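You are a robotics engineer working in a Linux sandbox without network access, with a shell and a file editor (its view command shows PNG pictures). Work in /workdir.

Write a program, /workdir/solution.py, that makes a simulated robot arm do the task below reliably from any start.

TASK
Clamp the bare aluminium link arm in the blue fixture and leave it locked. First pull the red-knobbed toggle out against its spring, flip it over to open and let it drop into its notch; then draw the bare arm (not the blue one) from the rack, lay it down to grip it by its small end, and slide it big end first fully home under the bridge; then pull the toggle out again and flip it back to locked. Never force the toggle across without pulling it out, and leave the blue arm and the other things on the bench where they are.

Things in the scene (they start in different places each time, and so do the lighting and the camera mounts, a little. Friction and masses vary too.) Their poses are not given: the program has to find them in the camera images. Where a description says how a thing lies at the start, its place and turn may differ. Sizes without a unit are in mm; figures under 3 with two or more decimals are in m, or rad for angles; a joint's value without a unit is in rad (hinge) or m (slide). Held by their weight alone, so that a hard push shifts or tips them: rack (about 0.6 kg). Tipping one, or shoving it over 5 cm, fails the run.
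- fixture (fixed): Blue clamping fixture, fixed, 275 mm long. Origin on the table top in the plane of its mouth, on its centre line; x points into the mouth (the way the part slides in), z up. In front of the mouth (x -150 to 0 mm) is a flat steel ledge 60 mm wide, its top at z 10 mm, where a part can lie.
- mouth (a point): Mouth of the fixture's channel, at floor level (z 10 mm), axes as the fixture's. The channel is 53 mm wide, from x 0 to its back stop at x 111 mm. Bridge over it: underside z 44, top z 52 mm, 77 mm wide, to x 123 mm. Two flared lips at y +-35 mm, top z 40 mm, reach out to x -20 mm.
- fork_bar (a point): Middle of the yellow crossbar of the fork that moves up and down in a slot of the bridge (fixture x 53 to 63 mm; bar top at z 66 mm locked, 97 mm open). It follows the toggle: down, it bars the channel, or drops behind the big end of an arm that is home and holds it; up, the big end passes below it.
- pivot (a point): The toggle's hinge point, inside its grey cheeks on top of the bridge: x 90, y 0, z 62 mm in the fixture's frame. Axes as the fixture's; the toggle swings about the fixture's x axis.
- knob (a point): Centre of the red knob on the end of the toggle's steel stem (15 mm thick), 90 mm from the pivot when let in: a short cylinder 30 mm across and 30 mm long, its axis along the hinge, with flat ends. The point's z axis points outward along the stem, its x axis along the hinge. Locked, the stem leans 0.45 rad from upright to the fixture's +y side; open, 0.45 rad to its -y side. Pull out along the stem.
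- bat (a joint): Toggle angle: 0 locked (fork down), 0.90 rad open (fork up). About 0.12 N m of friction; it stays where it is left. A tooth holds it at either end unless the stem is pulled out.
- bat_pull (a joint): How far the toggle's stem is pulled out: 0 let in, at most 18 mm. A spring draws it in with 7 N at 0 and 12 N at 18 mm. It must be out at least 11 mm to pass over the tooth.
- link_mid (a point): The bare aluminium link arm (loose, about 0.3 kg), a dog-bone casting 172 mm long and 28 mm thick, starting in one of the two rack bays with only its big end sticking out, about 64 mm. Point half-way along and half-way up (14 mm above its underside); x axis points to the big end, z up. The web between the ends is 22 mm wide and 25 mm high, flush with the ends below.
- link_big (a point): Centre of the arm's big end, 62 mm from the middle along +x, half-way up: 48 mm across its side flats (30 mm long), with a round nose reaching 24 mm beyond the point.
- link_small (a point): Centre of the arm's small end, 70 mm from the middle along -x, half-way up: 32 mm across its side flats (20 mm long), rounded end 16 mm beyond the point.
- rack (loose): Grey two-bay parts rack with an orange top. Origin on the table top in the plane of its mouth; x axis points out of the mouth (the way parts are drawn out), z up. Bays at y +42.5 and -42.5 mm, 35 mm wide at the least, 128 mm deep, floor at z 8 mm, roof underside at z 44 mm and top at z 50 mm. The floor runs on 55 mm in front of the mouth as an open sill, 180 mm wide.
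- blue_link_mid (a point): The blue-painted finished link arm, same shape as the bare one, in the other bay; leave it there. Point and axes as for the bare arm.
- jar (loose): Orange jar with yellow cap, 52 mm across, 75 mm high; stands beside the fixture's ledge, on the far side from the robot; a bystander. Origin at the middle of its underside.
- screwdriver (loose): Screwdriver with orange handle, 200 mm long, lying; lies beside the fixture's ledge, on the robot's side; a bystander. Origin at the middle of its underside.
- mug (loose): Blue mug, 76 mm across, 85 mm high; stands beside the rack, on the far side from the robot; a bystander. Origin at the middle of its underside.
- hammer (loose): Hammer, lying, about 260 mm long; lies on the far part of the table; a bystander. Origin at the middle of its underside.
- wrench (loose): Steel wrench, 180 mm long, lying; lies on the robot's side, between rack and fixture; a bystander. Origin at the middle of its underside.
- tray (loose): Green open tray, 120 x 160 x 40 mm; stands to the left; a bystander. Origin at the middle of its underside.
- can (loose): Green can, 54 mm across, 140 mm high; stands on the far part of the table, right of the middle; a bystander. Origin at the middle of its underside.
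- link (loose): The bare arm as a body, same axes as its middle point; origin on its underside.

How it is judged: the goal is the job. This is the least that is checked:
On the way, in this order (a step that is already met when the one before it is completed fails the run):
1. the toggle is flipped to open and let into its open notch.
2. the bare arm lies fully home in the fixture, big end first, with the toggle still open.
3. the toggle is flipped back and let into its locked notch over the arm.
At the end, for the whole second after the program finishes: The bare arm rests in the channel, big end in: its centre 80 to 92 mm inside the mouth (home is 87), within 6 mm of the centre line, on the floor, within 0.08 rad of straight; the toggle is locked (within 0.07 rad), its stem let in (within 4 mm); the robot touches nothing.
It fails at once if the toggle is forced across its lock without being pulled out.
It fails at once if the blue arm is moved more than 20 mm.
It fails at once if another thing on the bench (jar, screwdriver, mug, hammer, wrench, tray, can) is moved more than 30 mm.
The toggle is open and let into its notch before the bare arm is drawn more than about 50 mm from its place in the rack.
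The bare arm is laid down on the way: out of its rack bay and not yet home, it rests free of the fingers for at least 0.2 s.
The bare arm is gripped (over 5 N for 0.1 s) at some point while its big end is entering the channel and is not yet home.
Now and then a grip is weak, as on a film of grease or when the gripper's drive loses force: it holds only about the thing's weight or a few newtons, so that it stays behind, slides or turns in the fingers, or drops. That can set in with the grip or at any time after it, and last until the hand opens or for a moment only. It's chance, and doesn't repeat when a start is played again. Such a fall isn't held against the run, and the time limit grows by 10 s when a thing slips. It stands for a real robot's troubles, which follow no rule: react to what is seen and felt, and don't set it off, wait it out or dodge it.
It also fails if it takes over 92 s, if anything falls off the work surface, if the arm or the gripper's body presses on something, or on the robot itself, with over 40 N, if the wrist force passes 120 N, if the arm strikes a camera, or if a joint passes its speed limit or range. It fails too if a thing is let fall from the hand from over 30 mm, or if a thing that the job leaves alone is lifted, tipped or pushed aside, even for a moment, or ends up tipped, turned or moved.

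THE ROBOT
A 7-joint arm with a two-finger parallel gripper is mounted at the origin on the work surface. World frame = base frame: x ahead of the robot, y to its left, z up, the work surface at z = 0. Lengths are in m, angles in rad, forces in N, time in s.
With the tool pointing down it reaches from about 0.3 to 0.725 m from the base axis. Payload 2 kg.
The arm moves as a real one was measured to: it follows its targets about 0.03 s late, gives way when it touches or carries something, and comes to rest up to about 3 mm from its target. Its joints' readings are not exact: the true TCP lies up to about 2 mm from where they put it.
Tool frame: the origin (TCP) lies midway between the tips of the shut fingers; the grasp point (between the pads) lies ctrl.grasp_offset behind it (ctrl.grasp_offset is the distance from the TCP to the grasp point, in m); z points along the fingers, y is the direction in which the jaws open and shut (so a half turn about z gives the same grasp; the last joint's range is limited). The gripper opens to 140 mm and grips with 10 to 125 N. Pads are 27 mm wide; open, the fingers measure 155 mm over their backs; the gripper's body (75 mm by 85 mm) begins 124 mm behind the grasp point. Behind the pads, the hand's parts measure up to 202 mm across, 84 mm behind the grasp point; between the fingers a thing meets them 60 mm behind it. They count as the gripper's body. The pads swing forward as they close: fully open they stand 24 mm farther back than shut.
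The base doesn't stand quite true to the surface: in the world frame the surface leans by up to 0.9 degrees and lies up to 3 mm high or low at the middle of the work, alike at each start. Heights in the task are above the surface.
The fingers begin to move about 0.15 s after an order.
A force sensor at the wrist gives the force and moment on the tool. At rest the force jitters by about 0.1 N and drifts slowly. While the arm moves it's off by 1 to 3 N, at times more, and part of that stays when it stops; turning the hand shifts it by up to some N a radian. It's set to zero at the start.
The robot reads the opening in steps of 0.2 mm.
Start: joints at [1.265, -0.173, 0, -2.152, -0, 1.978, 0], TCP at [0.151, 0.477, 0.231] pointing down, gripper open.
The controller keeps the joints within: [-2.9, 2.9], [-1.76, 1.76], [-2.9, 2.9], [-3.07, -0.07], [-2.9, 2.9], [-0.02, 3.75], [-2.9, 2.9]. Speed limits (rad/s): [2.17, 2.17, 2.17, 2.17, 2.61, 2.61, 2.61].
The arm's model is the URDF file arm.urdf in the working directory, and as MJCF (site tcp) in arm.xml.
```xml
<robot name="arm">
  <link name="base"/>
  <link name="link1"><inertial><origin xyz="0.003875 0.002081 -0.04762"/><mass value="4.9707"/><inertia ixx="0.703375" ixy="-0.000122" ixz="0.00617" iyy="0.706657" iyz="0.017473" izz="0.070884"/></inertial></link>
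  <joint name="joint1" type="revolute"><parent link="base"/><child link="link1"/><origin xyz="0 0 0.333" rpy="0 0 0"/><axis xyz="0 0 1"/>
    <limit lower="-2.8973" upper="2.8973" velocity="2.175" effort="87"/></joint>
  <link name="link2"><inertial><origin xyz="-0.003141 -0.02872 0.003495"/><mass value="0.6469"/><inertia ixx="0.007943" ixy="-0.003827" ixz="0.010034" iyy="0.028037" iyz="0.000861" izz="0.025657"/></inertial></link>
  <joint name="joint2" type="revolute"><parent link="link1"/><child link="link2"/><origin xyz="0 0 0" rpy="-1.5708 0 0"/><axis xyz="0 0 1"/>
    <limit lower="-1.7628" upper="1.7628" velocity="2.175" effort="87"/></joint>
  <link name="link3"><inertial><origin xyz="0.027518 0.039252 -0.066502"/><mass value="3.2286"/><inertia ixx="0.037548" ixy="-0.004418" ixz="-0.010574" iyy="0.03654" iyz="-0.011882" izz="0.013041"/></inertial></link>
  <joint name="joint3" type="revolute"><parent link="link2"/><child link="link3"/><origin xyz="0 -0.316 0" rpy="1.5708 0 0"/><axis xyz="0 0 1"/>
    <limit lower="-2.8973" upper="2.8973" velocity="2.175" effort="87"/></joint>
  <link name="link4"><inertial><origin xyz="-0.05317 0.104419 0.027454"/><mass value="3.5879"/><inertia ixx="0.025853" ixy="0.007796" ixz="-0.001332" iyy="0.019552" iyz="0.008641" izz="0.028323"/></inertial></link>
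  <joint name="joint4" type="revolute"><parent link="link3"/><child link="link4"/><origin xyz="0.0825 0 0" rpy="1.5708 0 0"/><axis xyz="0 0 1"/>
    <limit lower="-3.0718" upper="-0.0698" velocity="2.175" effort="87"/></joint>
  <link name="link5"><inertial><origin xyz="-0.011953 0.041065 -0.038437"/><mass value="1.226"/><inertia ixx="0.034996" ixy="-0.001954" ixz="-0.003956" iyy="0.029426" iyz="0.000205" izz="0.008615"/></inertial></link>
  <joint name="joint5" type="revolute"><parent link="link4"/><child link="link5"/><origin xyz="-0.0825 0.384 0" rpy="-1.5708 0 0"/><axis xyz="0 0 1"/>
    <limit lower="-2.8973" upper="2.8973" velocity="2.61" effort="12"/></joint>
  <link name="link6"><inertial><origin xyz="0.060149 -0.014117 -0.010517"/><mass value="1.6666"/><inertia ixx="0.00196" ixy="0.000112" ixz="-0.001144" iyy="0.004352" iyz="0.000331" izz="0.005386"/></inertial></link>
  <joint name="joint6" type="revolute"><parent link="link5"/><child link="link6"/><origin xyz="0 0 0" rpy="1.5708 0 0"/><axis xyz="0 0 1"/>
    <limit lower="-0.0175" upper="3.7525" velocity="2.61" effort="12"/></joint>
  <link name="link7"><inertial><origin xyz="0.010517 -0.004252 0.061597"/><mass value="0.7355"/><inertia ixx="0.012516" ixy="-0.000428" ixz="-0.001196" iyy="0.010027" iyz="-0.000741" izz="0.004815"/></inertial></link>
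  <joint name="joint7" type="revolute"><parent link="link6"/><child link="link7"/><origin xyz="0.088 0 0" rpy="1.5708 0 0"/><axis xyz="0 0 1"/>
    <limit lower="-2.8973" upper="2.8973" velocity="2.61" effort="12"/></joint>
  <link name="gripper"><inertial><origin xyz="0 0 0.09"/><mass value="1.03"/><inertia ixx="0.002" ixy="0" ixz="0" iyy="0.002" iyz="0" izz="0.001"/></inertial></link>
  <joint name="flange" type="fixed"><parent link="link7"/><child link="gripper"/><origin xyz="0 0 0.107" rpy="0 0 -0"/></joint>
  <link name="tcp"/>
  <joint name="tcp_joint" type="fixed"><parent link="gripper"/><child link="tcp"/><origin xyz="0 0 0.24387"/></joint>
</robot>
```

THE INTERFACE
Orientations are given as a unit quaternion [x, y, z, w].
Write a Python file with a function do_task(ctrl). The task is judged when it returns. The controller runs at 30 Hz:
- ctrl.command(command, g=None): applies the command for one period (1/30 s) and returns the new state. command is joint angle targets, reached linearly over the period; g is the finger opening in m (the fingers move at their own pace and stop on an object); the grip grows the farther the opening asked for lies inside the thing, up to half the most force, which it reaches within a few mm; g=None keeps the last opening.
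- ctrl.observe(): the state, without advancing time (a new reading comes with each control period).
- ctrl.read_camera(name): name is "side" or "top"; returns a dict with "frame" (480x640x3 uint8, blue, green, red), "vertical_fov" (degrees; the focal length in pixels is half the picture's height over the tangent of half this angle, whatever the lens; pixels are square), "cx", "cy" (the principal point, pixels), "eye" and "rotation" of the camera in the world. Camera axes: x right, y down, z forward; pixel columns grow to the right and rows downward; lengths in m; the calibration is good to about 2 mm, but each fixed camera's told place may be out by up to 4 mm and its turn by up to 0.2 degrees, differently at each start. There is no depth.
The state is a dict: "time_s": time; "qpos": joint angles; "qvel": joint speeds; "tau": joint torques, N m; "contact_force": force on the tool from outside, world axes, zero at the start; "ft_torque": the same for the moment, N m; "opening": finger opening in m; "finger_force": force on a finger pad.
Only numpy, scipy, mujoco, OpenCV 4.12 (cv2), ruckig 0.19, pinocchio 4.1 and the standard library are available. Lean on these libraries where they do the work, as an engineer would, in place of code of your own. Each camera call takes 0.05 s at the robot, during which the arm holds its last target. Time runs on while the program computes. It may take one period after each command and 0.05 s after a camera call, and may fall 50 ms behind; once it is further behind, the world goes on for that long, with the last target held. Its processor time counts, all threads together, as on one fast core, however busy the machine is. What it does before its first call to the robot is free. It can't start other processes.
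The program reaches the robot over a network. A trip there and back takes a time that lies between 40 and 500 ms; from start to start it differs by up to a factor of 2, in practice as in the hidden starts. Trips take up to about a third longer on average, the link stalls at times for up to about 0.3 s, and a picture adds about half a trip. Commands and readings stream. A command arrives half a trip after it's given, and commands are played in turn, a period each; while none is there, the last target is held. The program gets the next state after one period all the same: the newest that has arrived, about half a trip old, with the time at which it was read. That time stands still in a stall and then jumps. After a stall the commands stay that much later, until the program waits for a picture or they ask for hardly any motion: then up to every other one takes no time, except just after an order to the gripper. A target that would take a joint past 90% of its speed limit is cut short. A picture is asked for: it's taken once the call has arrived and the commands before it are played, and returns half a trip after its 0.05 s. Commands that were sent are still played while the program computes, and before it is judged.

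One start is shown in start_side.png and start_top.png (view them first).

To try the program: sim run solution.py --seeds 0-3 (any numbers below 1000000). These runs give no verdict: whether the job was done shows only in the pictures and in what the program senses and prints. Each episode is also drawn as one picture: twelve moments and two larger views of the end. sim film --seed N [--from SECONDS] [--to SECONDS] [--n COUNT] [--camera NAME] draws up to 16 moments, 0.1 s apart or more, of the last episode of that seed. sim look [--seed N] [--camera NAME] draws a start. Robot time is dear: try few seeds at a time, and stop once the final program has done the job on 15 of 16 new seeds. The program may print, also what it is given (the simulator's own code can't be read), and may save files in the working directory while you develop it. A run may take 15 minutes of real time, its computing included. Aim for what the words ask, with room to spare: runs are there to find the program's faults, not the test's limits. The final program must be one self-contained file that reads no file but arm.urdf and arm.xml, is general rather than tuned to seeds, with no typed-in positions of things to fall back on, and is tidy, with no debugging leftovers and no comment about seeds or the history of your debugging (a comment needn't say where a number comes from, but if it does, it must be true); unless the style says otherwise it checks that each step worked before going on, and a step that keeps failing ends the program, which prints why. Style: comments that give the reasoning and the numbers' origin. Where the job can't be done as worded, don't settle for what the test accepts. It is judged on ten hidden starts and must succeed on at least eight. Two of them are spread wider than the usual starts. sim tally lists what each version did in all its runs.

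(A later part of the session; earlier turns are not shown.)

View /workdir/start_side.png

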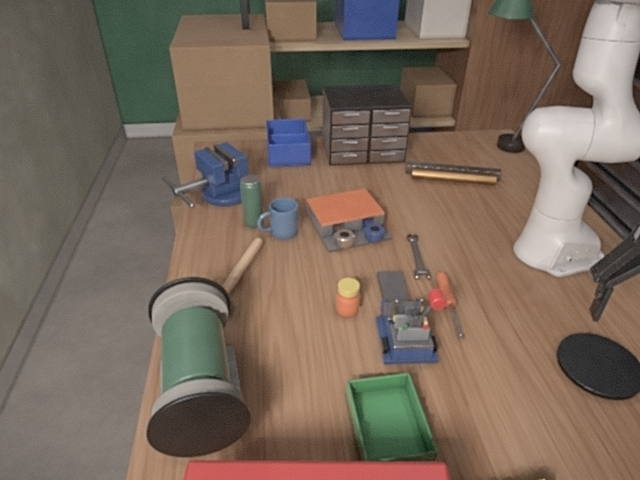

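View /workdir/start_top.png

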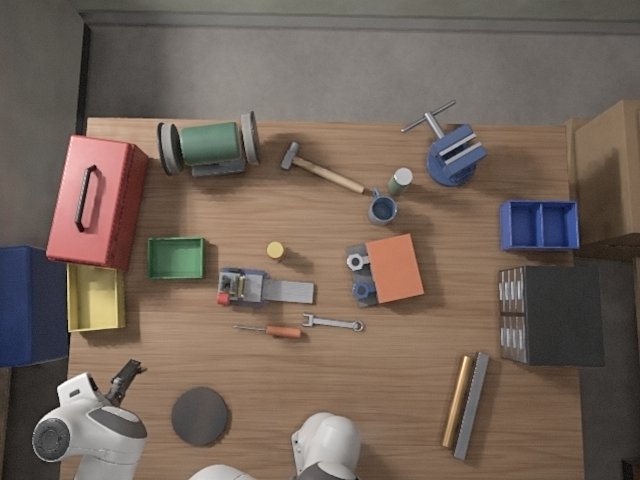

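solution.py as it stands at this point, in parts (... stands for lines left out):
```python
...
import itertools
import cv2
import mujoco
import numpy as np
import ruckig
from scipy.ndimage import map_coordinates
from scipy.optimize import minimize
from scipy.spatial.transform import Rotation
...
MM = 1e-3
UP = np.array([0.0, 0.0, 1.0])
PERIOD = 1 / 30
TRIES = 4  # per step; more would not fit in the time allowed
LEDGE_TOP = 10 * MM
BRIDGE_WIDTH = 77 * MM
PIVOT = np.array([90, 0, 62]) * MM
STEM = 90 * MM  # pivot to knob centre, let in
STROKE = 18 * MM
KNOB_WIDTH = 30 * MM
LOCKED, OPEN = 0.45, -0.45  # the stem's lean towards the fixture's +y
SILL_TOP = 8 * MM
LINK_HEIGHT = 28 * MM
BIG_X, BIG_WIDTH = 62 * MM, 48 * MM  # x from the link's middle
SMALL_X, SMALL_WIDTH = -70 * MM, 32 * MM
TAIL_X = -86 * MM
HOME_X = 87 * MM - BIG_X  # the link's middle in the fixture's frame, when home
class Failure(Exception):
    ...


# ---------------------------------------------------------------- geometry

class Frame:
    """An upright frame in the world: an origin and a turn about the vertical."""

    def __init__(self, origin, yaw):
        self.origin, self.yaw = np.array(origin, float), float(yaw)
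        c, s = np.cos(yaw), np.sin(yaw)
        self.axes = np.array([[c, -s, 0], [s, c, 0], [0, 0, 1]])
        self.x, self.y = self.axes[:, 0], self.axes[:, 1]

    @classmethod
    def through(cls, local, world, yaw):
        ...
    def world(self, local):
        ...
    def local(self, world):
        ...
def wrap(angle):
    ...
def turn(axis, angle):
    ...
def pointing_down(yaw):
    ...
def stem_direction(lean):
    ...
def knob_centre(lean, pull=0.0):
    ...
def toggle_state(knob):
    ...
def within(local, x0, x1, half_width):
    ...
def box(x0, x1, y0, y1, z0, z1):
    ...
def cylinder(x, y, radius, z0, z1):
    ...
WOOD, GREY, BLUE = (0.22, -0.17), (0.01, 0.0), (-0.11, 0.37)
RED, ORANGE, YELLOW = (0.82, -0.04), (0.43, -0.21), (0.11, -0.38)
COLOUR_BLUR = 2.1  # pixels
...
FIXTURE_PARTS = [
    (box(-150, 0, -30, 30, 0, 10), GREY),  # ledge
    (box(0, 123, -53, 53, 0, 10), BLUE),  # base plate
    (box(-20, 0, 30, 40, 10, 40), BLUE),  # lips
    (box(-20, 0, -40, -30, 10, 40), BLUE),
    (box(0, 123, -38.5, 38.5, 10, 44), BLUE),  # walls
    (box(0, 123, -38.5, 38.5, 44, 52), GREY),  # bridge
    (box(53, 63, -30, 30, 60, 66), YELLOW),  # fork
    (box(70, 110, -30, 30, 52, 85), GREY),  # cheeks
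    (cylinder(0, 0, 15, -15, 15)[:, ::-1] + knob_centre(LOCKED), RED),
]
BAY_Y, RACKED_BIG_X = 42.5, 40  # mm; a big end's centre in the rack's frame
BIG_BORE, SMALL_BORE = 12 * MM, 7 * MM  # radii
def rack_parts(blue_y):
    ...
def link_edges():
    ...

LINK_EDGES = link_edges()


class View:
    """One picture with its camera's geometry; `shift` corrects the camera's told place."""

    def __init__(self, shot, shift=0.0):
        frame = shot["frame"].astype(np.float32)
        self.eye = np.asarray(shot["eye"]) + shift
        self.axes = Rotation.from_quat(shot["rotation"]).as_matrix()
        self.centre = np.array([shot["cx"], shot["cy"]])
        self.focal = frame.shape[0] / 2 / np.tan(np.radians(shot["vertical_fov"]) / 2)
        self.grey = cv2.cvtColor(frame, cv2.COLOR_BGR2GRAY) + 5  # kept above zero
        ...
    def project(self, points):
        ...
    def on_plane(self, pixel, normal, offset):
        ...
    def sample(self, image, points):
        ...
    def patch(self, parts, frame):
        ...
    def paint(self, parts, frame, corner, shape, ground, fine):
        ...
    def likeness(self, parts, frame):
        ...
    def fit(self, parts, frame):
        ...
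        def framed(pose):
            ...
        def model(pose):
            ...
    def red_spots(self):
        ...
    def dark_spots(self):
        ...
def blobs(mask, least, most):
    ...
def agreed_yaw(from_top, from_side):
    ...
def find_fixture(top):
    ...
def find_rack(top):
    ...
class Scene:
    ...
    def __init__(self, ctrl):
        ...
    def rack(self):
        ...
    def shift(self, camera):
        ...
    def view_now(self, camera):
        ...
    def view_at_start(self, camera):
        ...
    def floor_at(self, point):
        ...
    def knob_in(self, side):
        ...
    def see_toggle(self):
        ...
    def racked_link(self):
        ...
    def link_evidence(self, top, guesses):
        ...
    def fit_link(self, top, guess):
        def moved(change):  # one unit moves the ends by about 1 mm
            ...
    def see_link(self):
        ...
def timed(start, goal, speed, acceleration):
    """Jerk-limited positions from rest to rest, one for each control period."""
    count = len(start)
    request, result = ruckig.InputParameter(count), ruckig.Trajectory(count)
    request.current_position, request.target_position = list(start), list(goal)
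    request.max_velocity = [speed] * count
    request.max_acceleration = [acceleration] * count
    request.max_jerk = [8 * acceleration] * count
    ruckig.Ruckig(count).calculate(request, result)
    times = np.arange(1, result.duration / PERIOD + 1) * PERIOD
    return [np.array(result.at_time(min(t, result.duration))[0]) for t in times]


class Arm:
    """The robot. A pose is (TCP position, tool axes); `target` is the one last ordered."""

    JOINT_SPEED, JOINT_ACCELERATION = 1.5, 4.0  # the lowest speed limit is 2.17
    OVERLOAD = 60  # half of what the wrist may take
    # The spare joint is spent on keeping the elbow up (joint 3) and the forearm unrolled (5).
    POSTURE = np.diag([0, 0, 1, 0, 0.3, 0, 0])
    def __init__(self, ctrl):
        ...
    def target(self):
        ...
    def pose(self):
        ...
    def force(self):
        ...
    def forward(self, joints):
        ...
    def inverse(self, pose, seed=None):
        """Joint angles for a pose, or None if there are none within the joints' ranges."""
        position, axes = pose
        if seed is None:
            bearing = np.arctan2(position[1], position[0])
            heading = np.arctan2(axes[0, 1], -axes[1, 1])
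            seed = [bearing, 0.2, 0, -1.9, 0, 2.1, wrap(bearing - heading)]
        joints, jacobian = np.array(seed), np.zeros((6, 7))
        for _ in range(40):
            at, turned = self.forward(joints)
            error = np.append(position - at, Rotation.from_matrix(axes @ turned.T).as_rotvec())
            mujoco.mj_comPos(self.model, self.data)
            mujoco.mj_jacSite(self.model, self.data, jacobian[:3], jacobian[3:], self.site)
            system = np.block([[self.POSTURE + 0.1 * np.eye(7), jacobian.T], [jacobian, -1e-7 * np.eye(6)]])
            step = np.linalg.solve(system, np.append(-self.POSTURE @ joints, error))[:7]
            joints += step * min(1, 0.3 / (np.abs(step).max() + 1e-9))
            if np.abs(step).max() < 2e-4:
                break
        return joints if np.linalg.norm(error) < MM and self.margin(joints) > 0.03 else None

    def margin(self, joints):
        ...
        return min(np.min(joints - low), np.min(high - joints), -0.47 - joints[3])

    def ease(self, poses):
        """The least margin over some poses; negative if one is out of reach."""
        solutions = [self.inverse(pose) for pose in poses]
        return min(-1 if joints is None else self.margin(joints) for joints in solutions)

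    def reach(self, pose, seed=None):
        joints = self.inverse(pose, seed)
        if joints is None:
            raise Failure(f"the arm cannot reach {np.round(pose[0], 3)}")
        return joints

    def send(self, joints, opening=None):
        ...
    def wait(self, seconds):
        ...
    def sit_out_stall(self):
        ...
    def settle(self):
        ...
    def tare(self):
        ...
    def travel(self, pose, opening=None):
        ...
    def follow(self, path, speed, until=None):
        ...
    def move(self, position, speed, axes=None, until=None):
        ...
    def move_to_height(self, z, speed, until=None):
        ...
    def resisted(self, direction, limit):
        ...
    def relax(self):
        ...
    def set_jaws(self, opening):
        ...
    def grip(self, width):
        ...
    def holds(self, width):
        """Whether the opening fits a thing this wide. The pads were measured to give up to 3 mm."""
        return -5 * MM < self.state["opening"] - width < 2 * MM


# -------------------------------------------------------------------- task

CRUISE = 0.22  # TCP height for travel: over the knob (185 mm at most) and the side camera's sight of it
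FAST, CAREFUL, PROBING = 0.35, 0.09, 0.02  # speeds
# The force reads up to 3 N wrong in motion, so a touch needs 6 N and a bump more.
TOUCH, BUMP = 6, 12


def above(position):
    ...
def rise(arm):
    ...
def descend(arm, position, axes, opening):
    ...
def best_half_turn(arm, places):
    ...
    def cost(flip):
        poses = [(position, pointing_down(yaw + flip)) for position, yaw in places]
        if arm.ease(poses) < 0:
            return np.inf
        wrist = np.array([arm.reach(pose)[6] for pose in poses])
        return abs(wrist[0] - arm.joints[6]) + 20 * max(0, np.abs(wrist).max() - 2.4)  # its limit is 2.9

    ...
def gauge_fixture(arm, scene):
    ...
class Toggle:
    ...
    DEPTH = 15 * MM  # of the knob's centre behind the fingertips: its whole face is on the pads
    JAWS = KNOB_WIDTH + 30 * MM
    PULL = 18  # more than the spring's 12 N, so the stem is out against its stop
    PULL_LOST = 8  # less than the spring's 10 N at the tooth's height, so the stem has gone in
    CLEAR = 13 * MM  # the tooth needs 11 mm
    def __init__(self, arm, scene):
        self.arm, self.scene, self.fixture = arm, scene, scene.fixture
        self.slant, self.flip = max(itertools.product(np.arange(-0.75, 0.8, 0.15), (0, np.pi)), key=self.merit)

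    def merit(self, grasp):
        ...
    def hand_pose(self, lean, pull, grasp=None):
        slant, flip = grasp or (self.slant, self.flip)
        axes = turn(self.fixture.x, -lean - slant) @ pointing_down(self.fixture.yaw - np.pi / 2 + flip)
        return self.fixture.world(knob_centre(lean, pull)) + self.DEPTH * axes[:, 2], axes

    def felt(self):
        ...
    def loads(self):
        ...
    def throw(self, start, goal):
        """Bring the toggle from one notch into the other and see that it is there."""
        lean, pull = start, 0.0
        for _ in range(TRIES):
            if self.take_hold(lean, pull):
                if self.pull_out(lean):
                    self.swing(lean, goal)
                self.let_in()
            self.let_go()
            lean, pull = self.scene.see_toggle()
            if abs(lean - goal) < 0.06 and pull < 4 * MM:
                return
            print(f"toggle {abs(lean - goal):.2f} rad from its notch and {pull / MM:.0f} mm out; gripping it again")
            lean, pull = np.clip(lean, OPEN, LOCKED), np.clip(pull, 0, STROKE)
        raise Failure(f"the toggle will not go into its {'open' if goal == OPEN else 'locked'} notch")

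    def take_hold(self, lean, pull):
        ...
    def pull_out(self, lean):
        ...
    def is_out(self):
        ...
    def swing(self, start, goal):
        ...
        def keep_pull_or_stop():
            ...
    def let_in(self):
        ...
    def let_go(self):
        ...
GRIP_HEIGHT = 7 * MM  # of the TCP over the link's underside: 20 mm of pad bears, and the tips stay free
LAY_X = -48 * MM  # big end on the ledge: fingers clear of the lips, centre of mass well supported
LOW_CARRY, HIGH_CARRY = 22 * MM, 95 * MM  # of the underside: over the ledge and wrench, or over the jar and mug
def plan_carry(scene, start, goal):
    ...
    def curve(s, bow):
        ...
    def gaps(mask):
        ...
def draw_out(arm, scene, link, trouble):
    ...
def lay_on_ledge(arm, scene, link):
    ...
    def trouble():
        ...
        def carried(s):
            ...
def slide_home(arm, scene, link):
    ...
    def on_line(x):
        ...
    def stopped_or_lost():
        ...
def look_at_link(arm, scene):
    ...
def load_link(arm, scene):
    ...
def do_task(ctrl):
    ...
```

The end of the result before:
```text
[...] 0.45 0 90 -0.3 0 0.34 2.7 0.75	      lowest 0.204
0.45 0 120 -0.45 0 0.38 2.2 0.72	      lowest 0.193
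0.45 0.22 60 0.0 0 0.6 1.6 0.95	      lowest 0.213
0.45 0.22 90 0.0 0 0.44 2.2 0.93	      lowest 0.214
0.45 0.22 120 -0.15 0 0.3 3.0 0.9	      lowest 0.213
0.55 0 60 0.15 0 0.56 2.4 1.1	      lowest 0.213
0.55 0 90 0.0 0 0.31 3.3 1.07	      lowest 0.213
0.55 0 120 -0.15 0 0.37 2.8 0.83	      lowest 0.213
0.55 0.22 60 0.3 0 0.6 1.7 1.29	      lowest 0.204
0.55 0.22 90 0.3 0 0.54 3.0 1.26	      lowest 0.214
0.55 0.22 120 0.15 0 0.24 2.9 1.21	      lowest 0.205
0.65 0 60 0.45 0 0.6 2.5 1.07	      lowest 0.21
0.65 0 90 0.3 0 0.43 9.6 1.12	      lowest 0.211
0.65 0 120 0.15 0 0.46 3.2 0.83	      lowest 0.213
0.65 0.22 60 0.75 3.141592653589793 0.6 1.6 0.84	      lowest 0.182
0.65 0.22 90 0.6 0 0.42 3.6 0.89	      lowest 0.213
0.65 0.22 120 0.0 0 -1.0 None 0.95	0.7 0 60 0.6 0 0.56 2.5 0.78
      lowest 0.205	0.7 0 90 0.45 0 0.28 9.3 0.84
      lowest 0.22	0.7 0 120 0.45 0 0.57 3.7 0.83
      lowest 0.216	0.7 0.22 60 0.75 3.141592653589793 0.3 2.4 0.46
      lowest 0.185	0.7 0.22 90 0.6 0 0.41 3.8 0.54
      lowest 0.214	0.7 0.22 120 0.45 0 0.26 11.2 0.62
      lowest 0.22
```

```bash
cd /workdir; sed -i 's/np.arange(-0.75, 0.8, 0.15)/np.arange(-0.6, 0.65, 0.15)/; s/^CRUISE = 0.22/CRUISE = 0.23/' solution.py
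cat > t4.py <<'E'
from solution import *
import types
class C:
    def observe(s): return dict(qpos=np.array([1.265,-.173,0,-2.152,0,1.978,0]))
a=Arm(C())
for w in (.3,1,3):
  Arm.POSTURE=np.diag([0,0,1,0,w,0,0]);rng=np.random.default_rng(0);o=[]
  for i in range(100):
    F=Frame([rng.uniform(.4,.7),rng.uniform(-.02,.24),0],np.radians(rng.uniform(60,120)))
    T=Toggle(a,types.SimpleNamespace(fixture=F));q=None;qs=[]
    for l in np.linspace(.45,-.45,31):
        q=a.inverse(T.hand_pose(l,.026),q);qs.append(q)
    if any(q is None for q in qs): print('fail',F.origin,F.yaw);continue
    o.append((np.abs(np.diff(qs,axis=0)).max()*30,T.merit((T.slant,T.flip))+.2*abs(T.slant)))
  print(w,np.percentile(o,[0,10,50,90,100],axis=0).round(2).T)
E
OMP_NUM_THREADS=1 python3 t4.py
```

```text
fail [ 0.65722128 -0.01126775  0.        ] 1.8112909479152954
fail [0.66708231 0.03906097 0.        ] 1.6997976030490212
fail [0.6846831  0.09961174 0.        ] 1.8406893424744661
fail [0.67822718 0.23166081 0.        ] 1.0625979577434828
fail [0.65909203 0.23511071 0.        ] 2.049585707265654
fail [0.6273853  0.11331727 0.        ] 2.0201532160216455
fail [0.61252563 0.1851802  0.        ] 1.8841140429604994
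fail [0.69219532 0.11095601 0.        ] 1.836204921359216
fail [0.68013067 0.15785312 0.        ] 1.9098593724269153
0.3 [[ 1.53  1.85  2.67  6.16 30.5 ]
 [ 0.06  0.24  0.43  0.6   0.6 ]]
fail [0.66708231 0.03906097 0.        ] 1.6997976030490212
fail [0.6846831  0.09961174 0.        ] 1.8406893424744661
fail [0.67822718 0.23166081 0.        ] 1.0625979577434828
fail [0.65909203 0.23511071 0.        ] 2.049585707265654
fail [0.69219532 0.11095601 0.        ] 1.836204921359216
fail [0.68013067 0.15785312 0.        ] 1.9098593724269153
1 [[ 1.47  1.88  2.72  8.37 46.36]
 [ 0.06  0.23  0.39  0.6   0.6 ]]
fail [0.6846831  0.09961174 0.        ] 1.8406893424744661
fail [0.67822718 0.23166081 0.        ] 1.0625979577434828
fail [0.65909203 0.23511071 0.        ] 2.049585707265654
fail [0.68772329 0.07604515 0.        ] 1.6258909717775425
fail [0.68752409 0.22068579 0.        ] 1.8307615515407138
fail [0.69219532 0.11095601 0.        ] 1.836204921359216
fail [0.68013067 0.15785312 0.        ] 1.9098593724269153
3 [[ 1.28  2.03  3.05 23.26 54.42]
 [ 0.06  0.23  0.37  0.6   0.6 ]]
```

```bash
cd /workdir; cat > ed.py <<'E'
class Ed:
    def __enter__(s): s.s=open('solution.py').read(); return s
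    def __call__(s,a,b):
        assert s.s.count(a)==1,(s.s.count(a),a)
        s.s=s.s.replace(a,b)
    def between(s,a,b,new):
        i=s.s.index(a);j=s.s.index(b,i);s.s=s.s[:i]+new+s.s[j:]
    def __exit__(s,t,*a):
        if t is None: open('solution.py','w').write(s.s)
E
python3 - <<'E'
from ed import Ed
with Ed() as r:
    r.between("    # The spare joint is spent","\n    def __init__","")
    r('''        """Joint angles for a pose, or None if there are none within the joints' ranges."""''','''        """Joint angles for a pose, nearest to `seed` or to an elbow-up posture; None if out of reach."""''')
    r.between("            system = np.block","            joints += step","            step = jacobian.T @ np.linalg.solve(jacobian @ jacobian.T + 1e-5 * np.eye(6), error)\n")
    r.between("    def ease(","    def reach(",'''    def rehearse(self, poses):
        """Joint angles for going through some poses in turn; None if one is out of reach."""
        course = [None]
        for pose in poses:
            course.append(self.inverse(pose, course[-1]))
            if course[-1] is None:
                return None
        return np.array(course[1:])

''')
    r.between("        poses = [(position, pointing_down(yaw + flip))","        return abs(wrist[0]",'''        course = arm.rehearse([(position, pointing_down(yaw + flip)) for position, yaw in places])
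        if course is None:
            return np.inf
        wrist = course[:, 6]
''')
    r.between("        self.slant, self.flip = max(","        axes = turn(self.fixture.x",'''        self.grasp = (0.0, 0.0)  # the hand's slant from the stem, and its half turn

    def choose_grasp(self, start, goal):
        """The knob is round, so the hand may slant as suits the arm's reach and joint limits."""
        def merit(grasp):
            first, last = self.hand_pose(start, 0, grasp), self.hand_pose(goal, 0, grasp)
            arc = [self.hand_pose(lean, 2 * STROKE, grasp) for lean in np.linspace(start, goal, 8)]
            course = self.arm.rehearse([(above(first[0]), first[1]), first, *arc, last, (above(last[0]), last[1])])
            if course is None:
                return -np.inf
            margin = min(self.arm.margin(joints) for joints in course)
            stride = np.abs(np.diff(course, axis=0)).max()  # large near a singularity
            return min(margin, 0.5) - 0.3 * stride - 0.2 * abs(grasp[0])

        self.grasp = max(itertools.product(np.linspace(-0.6, 0.6, 9), (0, np.pi)), key=merit)

    def hand_pose(self, lean, pull, grasp=None):
        slant, flip = grasp or self.grasp
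''')
    r("            if self.take_hold(","            self.choose_grasp(lean, goal)\n            if self.take_hold(")
E
cat > t4.py <<'E'
from solution import *
import types,time
class C:
    def observe(s): return dict(qpos=np.array([1.265,-.173,0,-2.152,0,1.978,0]))
a=Arm(C());rng=np.random.default_rng(0);o=[]
for i in range(150):
  F=Frame([rng.uniform(.4,.7),rng.uniform(-.02,.24),0],np.radians(rng.uniform(60,120)))
  for s in (.45,-.45):
    T=Toggle(a,types.SimpleNamespace(fixture=F));t=time.process_time();T.choose_grasp(s,-s);t=time.process_time()-t
    p,R=T.hand_pose(s,0);p2,R2=T.hand_pose(-s,0)
    qs=a.rehearse([(above(p),R),(p,R)]+[T.hand_pose(l,.026) for l in np.linspace(s,-s,61)]+[(p2,R2),(above(p2),R2)])
    if qs is None: print('fail',F.origin,F.yaw,s);continue
    o.append((np.abs(np.diff(qs[2:-2],axis=0)).max()*60,min(map(a.margin,qs)),t,T.grasp[1]))
print(np.percentile(o,[0,10,50,90,100],axis=0).round(2).T)
E
OMP_NUM_THREADS=1 python3 t4.py
cat > dbg_tail.py <<'E'

# ---- development wrapper
import pickle
_do = do_task
_LOG=[];_SHOTS=[];_ARM=[];_EV=[]
def _fmt(r):
    if isinstance(r,Frame): return '%s %.3f'%((_SC[0].fixture.local(r.origin)*1e3).round(1),wrap(r.yaw-_SC[0].fixture.yaw))
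    if isinstance(r,tuple): return [round(float(x),4) for x in r if not callable(x)]
    return r
_SC=[]
def _trace(owner,name):
    f=owner[name] if isinstance(owner,dict) else getattr(owner,name)
    def g(*a,**k):
        for x in a:
            if isinstance(x,Arm): _ARM[:]=[x]
            if isinstance(x,Scene): _SC[:]=[x]
        _EV.append((name,len(_LOG)))
        r=f(*a,**k);A=_ARM[0];F=_SC[0].fixture
        print('%.1f'%A.state['time_s'],name,_fmt(r),'| tcp',(F.local(A.pose[0])*1e3).round(1),'F',(A.force@F.axes).round(1),'jaw %.1f %.0f'%(A.state['opening']*1e3,A.state['finger_force']),*( (np.round(a[0].felt(),4),np.round(a[0].loads(),1)) if isinstance(a[0],Toggle) else ()))
        return r
    owner.__setitem__(name,g) if isinstance(owner,dict) else setattr(owner,name,g)
for n in 'gauge_fixture draw_out plan_carry slide_home'.split(): _trace(globals(),n)
for n in 'take_hold pull_out swing let_in'.split(): _trace(Toggle,n)
for n in 'see_toggle see_link'.split(): _trace(Scene,n)
for n in 'grip relax'.split(): _trace(Arm,n)
class _Rec:
    def __init__(s,c): s.c=c
    def observe(s): return s.c.observe()
    def command(s,q,g=None): r=s.c.command(q,g);_LOG.append((q,g,r));return r
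    def read_camera(s,n): r=s.c.read_camera(n);_SHOTS.append((n,len(_LOG),r));return r
def do_task(ctrl):
    np.set_printoptions(suppress=True);c=_Rec(ctrl)
    try: _do(c)
    finally:
        key='%06d'%(int(abs(_SHOTS[0][2]['eye'][0])*1e9)%10**6);sc=_SC[0]
        print('KEY',key,'fixture',sc.fixture.origin.round(4),round(sc.fixture.yaw,2),'shift',(sc.shift('top')*1e3).round(1),'rack',_fmt(sc.rack),sc.blue_y)
        c.read_camera('side');c.read_camera('top')
        pickle.dump((_LOG,_SHOTS,_EV,sc.fixture.origin),open('data/r%s.pkl'%key,'wb'))
E
cat solution.py dbg_tail.py > dbg.py; sim run dbg.py --seeds 0-1
```

```text
fail [0.6846831  0.09961174 0.        ] 1.8406893424744661 0.45
fail [0.6846831  0.09961174 0.        ] 1.8406893424744661 -0.45
fail [0.67822718 0.23166081 0.        ] 1.0625979577434828 0.45
fail [0.67822718 0.23166081 0.        ] 1.0625979577434828 -0.45
fail [0.65909203 0.23511071 0.        ] 2.049585707265654 0.45
fail [0.65909203 0.23511071 0.        ] 2.049585707265654 -0.45
fail [0.68752409 0.22068579 0.        ] 1.8307615515407138 -0.45
fail [0.65313717 0.09026769 0.        ] 2.0731251676828677 0.45
fail [0.69219532 0.11095601 0.        ] 1.836204921359216 0.45
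fail [0.69219532 0.11095601 0.        ] 1.836204921359216 -0.45
fail [0.68013067 0.15785312 0.        ] 1.9098593724269153 0.45
fail [0.68013067 0.15785312 0.        ] 1.9098593724269153 -0.45
fail [0.62446728 0.00253714 0.        ] 1.4931531631942871 0.45
fail [0.69722342 0.04882073 0.        ] 1.9170985518398218 0.45
fail [0.69500041 0.19763223 0.        ] 1.862177187793633 0.45
fail [0.69500041 0.19763223 0.        ] 1.862177187793633 -0.45
[[ 1.5   1.91  2.72  5.81 15.47]
 [ 0.04  0.24  0.43  0.61  0.75]
 [ 0.02  0.03  0.04  0.06  0.07]
 [ 0.    0.    0.    0.    3.14]]
seed 0: ran (65.67 s, 0.35 s of it while the program computed)
  peaks (forces smoothed over 0.04 s; joint_speed as a share of its limit): {'wrist_N': 28.0, 'joint_speed': 0.76}
  printed:
    9.0 relax None | tcp [18.8  2.6 29.4] F [ 0.3 -0.5  0.7] jaw 75.4 41
    9.7 gauge_fixture None | tcp [18.9 -0.1 29. ] F [-0.6  0.9 -0. ] jaw 107.1 0
    14.9 grip True | tcp [ 88.1  30.2 131.9] F [-2.6  2.4  1.1] jaw 27.7 63
    15.2 take_hold True | tcp [ 89.8  30.2 131.9] F [-1.6  1.9  2.1] jaw 27.7 63 [0.4631 0.0004] [-2.7 -0.8]
    16.6 pull_out True | tcp [ 89.8  39.  148.1] F [  1.3 -16.4 -19.1] jaw 27.7 62 [0.4679 0.0188] [24.4  6. ]
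    22.3 swing None | tcp [ 91.2 -40.7 148.5] F [ -0.7  16.  -16.9] jaw 27.7 63 [-0.408   0.0202] [21.9 -8. ]
    23.3 let_in None | tcp [ 91.1 -31.2 132.1] F [0.9 2.6 6.1] jaw 27.7 66 [-0.3745  0.0013] [-4.7 -4.7]
    24.0 relax None | tcp [ 91.1 -29.3 132.7] F [-0.4  1.   2. ] jaw 27.7 65
    25.5 see_toggle [-0.4306, -0.001] | tcp [ 91.7 -28.7 230.4] F [ 0.2 -0.4  0.1] jaw 60.1 0
    29.9 grip True | tcp [-284.6   61.6   15. ] F [ 0.4 -0.4 -1.8] jaw 45.0 65
    31.9 draw_out True | tcp [-153.1   25.3   26. ] F [ 1.1  0.1 -3. ] jaw 45.0 65
    31.9 plan_carry [0.022] | tcp [-153.1   25.3   26. ] F [ 1.1  0.1 -3. ] jaw 45.0 65
    35.5 relax None | tcp [-47.4   0.6  20.1] F [0.4 1.3 5.5] jaw 45.0 65
    38.5 see_link [-110.7    1.3    5. ] -0.003 | tcp [239.8 298.1 227.5] F [0.5 0.  3.5] jaw 72.0 0
    42.4 grip True | tcp [-180.6    1.2   16.9] F [-0.4 -0.2  0.8] jaw 29.0 63
    46.6 relax None | tcp [-46.3  -0.8  18.5] F [-1.7  0.   1.8] jaw 29.0 63
    47.3 slide_home True | tcp [-45.9  -0.6  18.4] F [ 0.2 -0.2  0.1] jaw 56.0 0
    49.6 see_link [24.1  2.2 10. ] 0.028 | tcp [240.8 297.9 229.3] F [-0.1 -0.6  0.3] jaw 56.0 0
    54.0 grip True | tcp [ 90.1 -38.6 127.5] F [-0.2  0.2 -0.5] jaw 28.1 63
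    54.1 take_hold True | tcp [ 90.1 -38.6 127.5] F [-0.2 -0.3 -0.5] jaw 28.1 63 [-0.4471 -0.0007] [0.4 0.5]
    55.7 pull_out True | tcp [ 90.1 -46.9 144.4] F [ -0.5   4.3 -15.9] jaw 27.9 62 [-0.4506  0.0181] [16.2  3.1]
    60.7 swing None | tcp [ 88.9  30.4 151.3] F [  2.3 -23.7 -14.6] jaw 27.9 62 [0.4027 0.0173] [22.7 16.1]
    61.6 let_in None | tcp [ 89.   20.9 135. ] F [-2.   4.1  9.5] jaw 27.9 66 [ 0.3718 -0.0011] [-10.3  -0.3]
    62.1 relax None | tcp [ 88.7  20.9 135.1] F [-0.1 -2.7 -0.7] jaw 27.9 65
    63.8 see_toggle [0.4505, 0.0] | tcp [ 89.4  20.7 229.8] F [ 0.4 -0.1  0.4] jaw 60.1 0
    done: the link is home and the toggle is locked
    KEY 612453 fixture [0.6416 0.1514 0.0002] 1.76 shift [-5.6 -4.1  0.2] rack [-314.2  114.1    0. ] -0.269 42.5
seed 1: ran (56.64 s, 0.24 s of it while the program computed)
  peaks (forces smoothed over 0.04 s; joint_speed as a share of its limit): {'wrist_N': 27.63, 'joint_speed': 0.72}
  printed:
    8.5 relax None | tcp [18.  -1.7 30.1] F [-0.1 -1.1  1.1] jaw 75.4 40
    9.2 gauge_fixture None | tcp [17.7  0.4 29.3] F [-0.1 -0.3 -0.2] jaw 107.1 0
    14.6 grip True | tcp [ 87.4  33.5 129. ] F [-4.5  2.2  2. ] jaw 27.9 63
    14.8 take_hold True | tcp [ 89.7  33.5 129. ] F [-2.2  1.5  1.6] jaw 27.9 63 [ 0.4609 -0.0001] [-2.1 -0.6]
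    16.2 pull_out True | tcp [ 89.3  41.8 145.5] F [  2.9 -12.1 -18.3] jaw 27.7 63 [0.4616 0.0184] [21.8  2.6]
    18.4 swing None | tcp [ 90.9 -38.4 148.7] F [ -1.1  15.6 -17. ] jaw 27.7 63 [-0.4265  0.0198] [21.9 -7.2]
    19.4 let_in None | tcp [ 90.6 -29.4 132. ] F [-1.7 -2.3 11.1] jaw 27.7 67 [-0.4063  0.001 ] [-11.1  -2.2]
    19.9 relax None | tcp [ 90.3 -28.2 132.5] F [-1.   0.4  2. ] jaw 27.7 65
    21.2 see_toggle [-0.4441, -0.0002] | tcp [ 89.9 -27.5 234.1] F [-0.5  0.   2.7] jaw 60.1 0
    25.1 grip True | tcp [-287.9 -175.9   14.9] F [0.3 0.6 2.2] jaw 45.0 65
    27.0 draw_out True | tcp [-156.7 -128.7   26.7] F [ 1.5  0.7 -2.3] jaw 45.0 65
    27.0 plan_carry [0.022] | tcp [-156.7 -128.7   26.7] F [ 1.5  0.7 -2.3] jaw 45.0 65
    30.4 relax None | tcp [-47.8   0.7  20.6] F [-0.5  1.   6.1] jaw 45.0 65
    33.2 see_link [-109.8    0.5    5. ] -0.001 | tcp [141.2 249.3 229.4] F [-0.5 -0.1  3.4] jaw 72.0 0
    37.1 grip True | tcp [-179.7    0.2   17.1] F [ 0.  -0.2 -2. ] jaw 29.0 62
    41.2 relax None | tcp [-44.5  -0.3  18.7] F [-2.5  0.8  1.3] jaw 29.0 63
    41.9 slide_home True | tcp [-44.4  -0.4  18.7] F [ 0.1  0.2 -0.1] jaw 56.0 0
    44.0 see_link [26.  -0.3 10. ] -0.000 | tcp [140.8 249.6 229.7] F [-0.1  0.   0.1] jaw 56.0 0
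    48.3 grip True | tcp [ 89.8 -32.4 129.2] F [-0.8  0.   0.5] jaw 27.9 63
    48.5 take_hold True | tcp [ 90.  -32.3 129.3] F [-0.8  0.3  0.4] jaw 27.9 63 [-0.4487 -0.0004] [-0.2 -0.5]
    50.0 pull_out True | tcp [ 90.4 -40.7 146. ] F [ -0.5   7.3 -16.9] jaw 27.9 63 [-0.4524  0.0183] [18.4  0.8]
    52.3 swing None | tcp [ 88.7  37.6 146.3] F [  3.2 -17.7 -14.3] jaw 27.9 63 [0.4253 0.0172] [20.3 10.3]
    53.2 let_in None | tcp [ 89.   28.5 130.1] F [-0.9  0.4  0.6] jaw 27.9 65 [ 0.4027 -0.0012] [-0.7 -0.2]
    53.6 relax None | tcp [ 88.9  28.6 130. ] F [-0.3 -0.3  0.6] jaw 27.9 65
    54.9 see_toggle [0.4489, -0.0004] | tcp [ 88.3  29.1 234.1] F [0.4 0.4 1.7] jaw 60.1 0
    done: the link is home and the toggle is locked
    KEY 572486 fixture [0.4812 0.1558 0.0004] 1.32 shift [ 2.  -8.6  0.4] rack [-340.9 -150.     0. ] 0.342 42.5
seed 0 drawn, picture: /workdir/pics/film_7_0.png
seed 1 drawn, picture: /workdir/pics/film_7_1.png
2 run
```

View /workdir/pics/film_7_0.png

```bash
cd /workdir; cat > t5.py <<'E'
from solution import *
import types,pickle,dev
np.set_printoptions(suppress=True,precision=2,linewidth=150)
class C:
    def observe(s): return dict(qpos=np.array([1.265,-.173,0,-2.152,0,1.978,0]))
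a=Arm(C())
for F in (Frame([.685,.1,0],1.84),Frame([.659,.235,0],2.05),Frame([.678,.232,0],1.06),Frame([.6416,.1514,0],1.76)):
  T=Toggle(a,types.SimpleNamespace(fixture=F));print(F.origin)
  for sl in (.15,.3,.45,.6,.75,.9):
    o=[]
    for sw in (-1.2,-.6,0,.6,1.2):
        p,R=T.hand_pose(.45,0,(sl,0));p2,R2=T.hand_pose(-.45,0,(sl,0));b=np.arctan2(p[1],p[0])
        q=[b-sw*.8,.3,sw,-1.9,0,2.5,0];qs=[]
        for P in [(above(p),R),(p,R)]+[T.hand_pose(l,.03,(sl,0)) for l in np.linspace(.45,-.45,21)]+[(p2,R2),(above(p2),R2)]:
            q=a.inverse(P,q)
            if q is None:break
            qs.append(q)
        o.append('fail@%2d   '%len(qs) if q is None else '%4.1f m%.2f'%(np.abs(np.diff(qs[2:-2],axis=0)).max()*20,min(map(a.margin,qs))))
    print(sl,*o,sep='\t')
rows=[]
for k in('612453','572486'):
    L,S,E,o=pickle.load(open(f'data/r{k}.pkl','rb'));t=[]
    for n,i,c in S:
        if n=='top':
            u=dev.proj(c,o).astype(int);t.append(dev.crop(c['frame'],u[0]-50,u[1]-45,u[0]+110,u[1]+45,4))
    rows.append(np.hstack(t[:3]))
cv2.imwrite('pics/a.png',np.vstack(rows))
E
OMP_NUM_THREADS=1 python3 t5.py
```

View /workdir/pics/a.png

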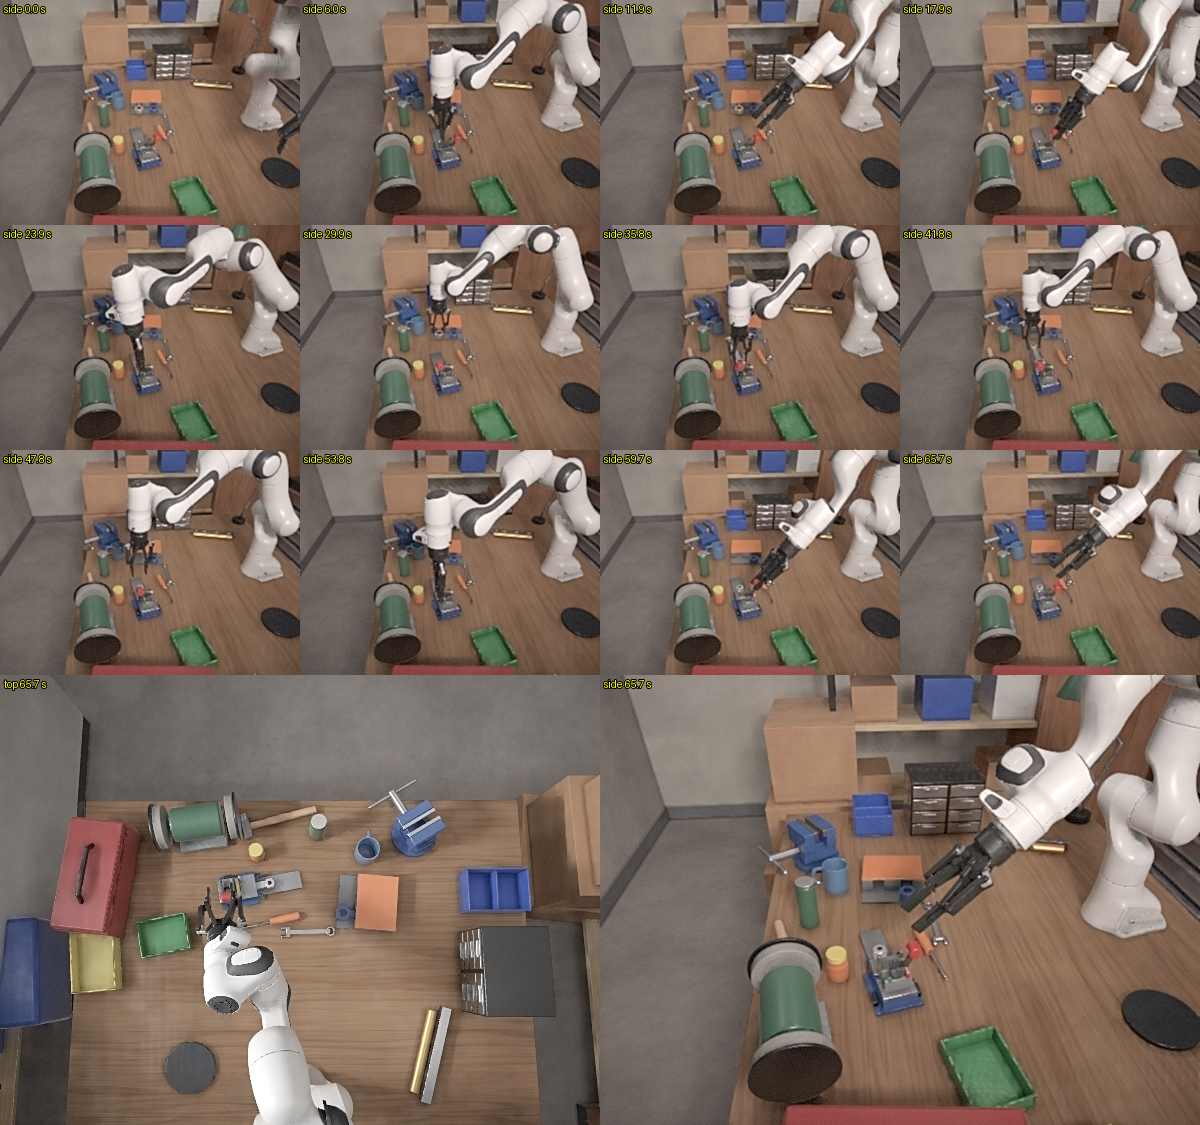

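```text
[0.69 0.1  0.  ]
0.15	fail@20   	fail@20   	fail@20   	fail@20   	fail@20   
0.3	fail@19   	fail@22   	fail@22   	fail@22   	fail@22   
0.45	fail@22   	fail@ 1   	fail@ 1   	fail@ 1   	13.0 m0.41
0.6	fail@ 1   	fail@ 0   	fail@ 0   	fail@ 0   	11.2 m0.10
0.75	fail@ 0   	fail@ 0   	fail@ 0   	fail@ 0   	fail@ 0   
0.9	fail@ 0   	fail@ 0   	fail@ 0   	fail@ 0   	fail@ 0   
[0.66 0.23 0.  ]
0.15	fail@19   	fail@19   	fail@19   	fail@19   	fail@19   
0.3	fail@16   	fail@16   	fail@22   	fail@22   	fail@22   
0.45	fail@20   	fail@ 1   	fail@ 1   	fail@ 1   	11.3 m0.41
0.6	fail@ 0   	fail@ 0   	fail@ 0   	fail@ 0   	fail@ 0   
0.75	fail@ 0   	fail@ 0   	fail@ 0   	fail@ 0   	fail@ 0   
0.9	fail@ 0   	fail@ 0   	fail@ 0   	fail@ 0   	fail@ 0   
[0.68 0.23 0.  ]
0.15	fail@15   	fail@15   	fail@15   	fail@15   	fail@15   
0.3	fail@17   	fail@17   	fail@17   	fail@17   	fail@17   
0.45	fail@20   	fail@20   	fail@20   	fail@20   	fail@20   
0.6	fail@24   	fail@24   	fail@24   	fail@24   	fail@24   
0.75	 2.0 m0.34	 1.9 m0.48	 1.9 m0.47	 1.9 m0.45	 1.9 m0.42
0.9	 1.4 m0.15	 1.3 m0.60	 1.4 m0.49	 1.2 m0.49	 1.3 m0.54
[0.64 0.15 0.  ]
0.15	fail@18   	fail@21   	fail@21   	fail@21   	fail@20   
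0.3	 4.6 m0.09	 6.5 m0.12	 7.7 m0.13	 4.6 m0.09	 4.6 m0.07
0.45	 2.5 m0.05	 6.7 m0.27	 7.1 m0.33	 3.2 m0.05	fail@ 1   
0.6	fail@ 0   	 7.1 m0.05	 6.7 m0.08	fail@ 0   	fail@ 0   
0.75	fail@ 0   	fail@ 1   	fail@ 1   	fail@ 0   	fail@ 0   
0.9	fail@ 0   	fail@ 1   	fail@ 0   	fail@ 0   	fail@ 0
```

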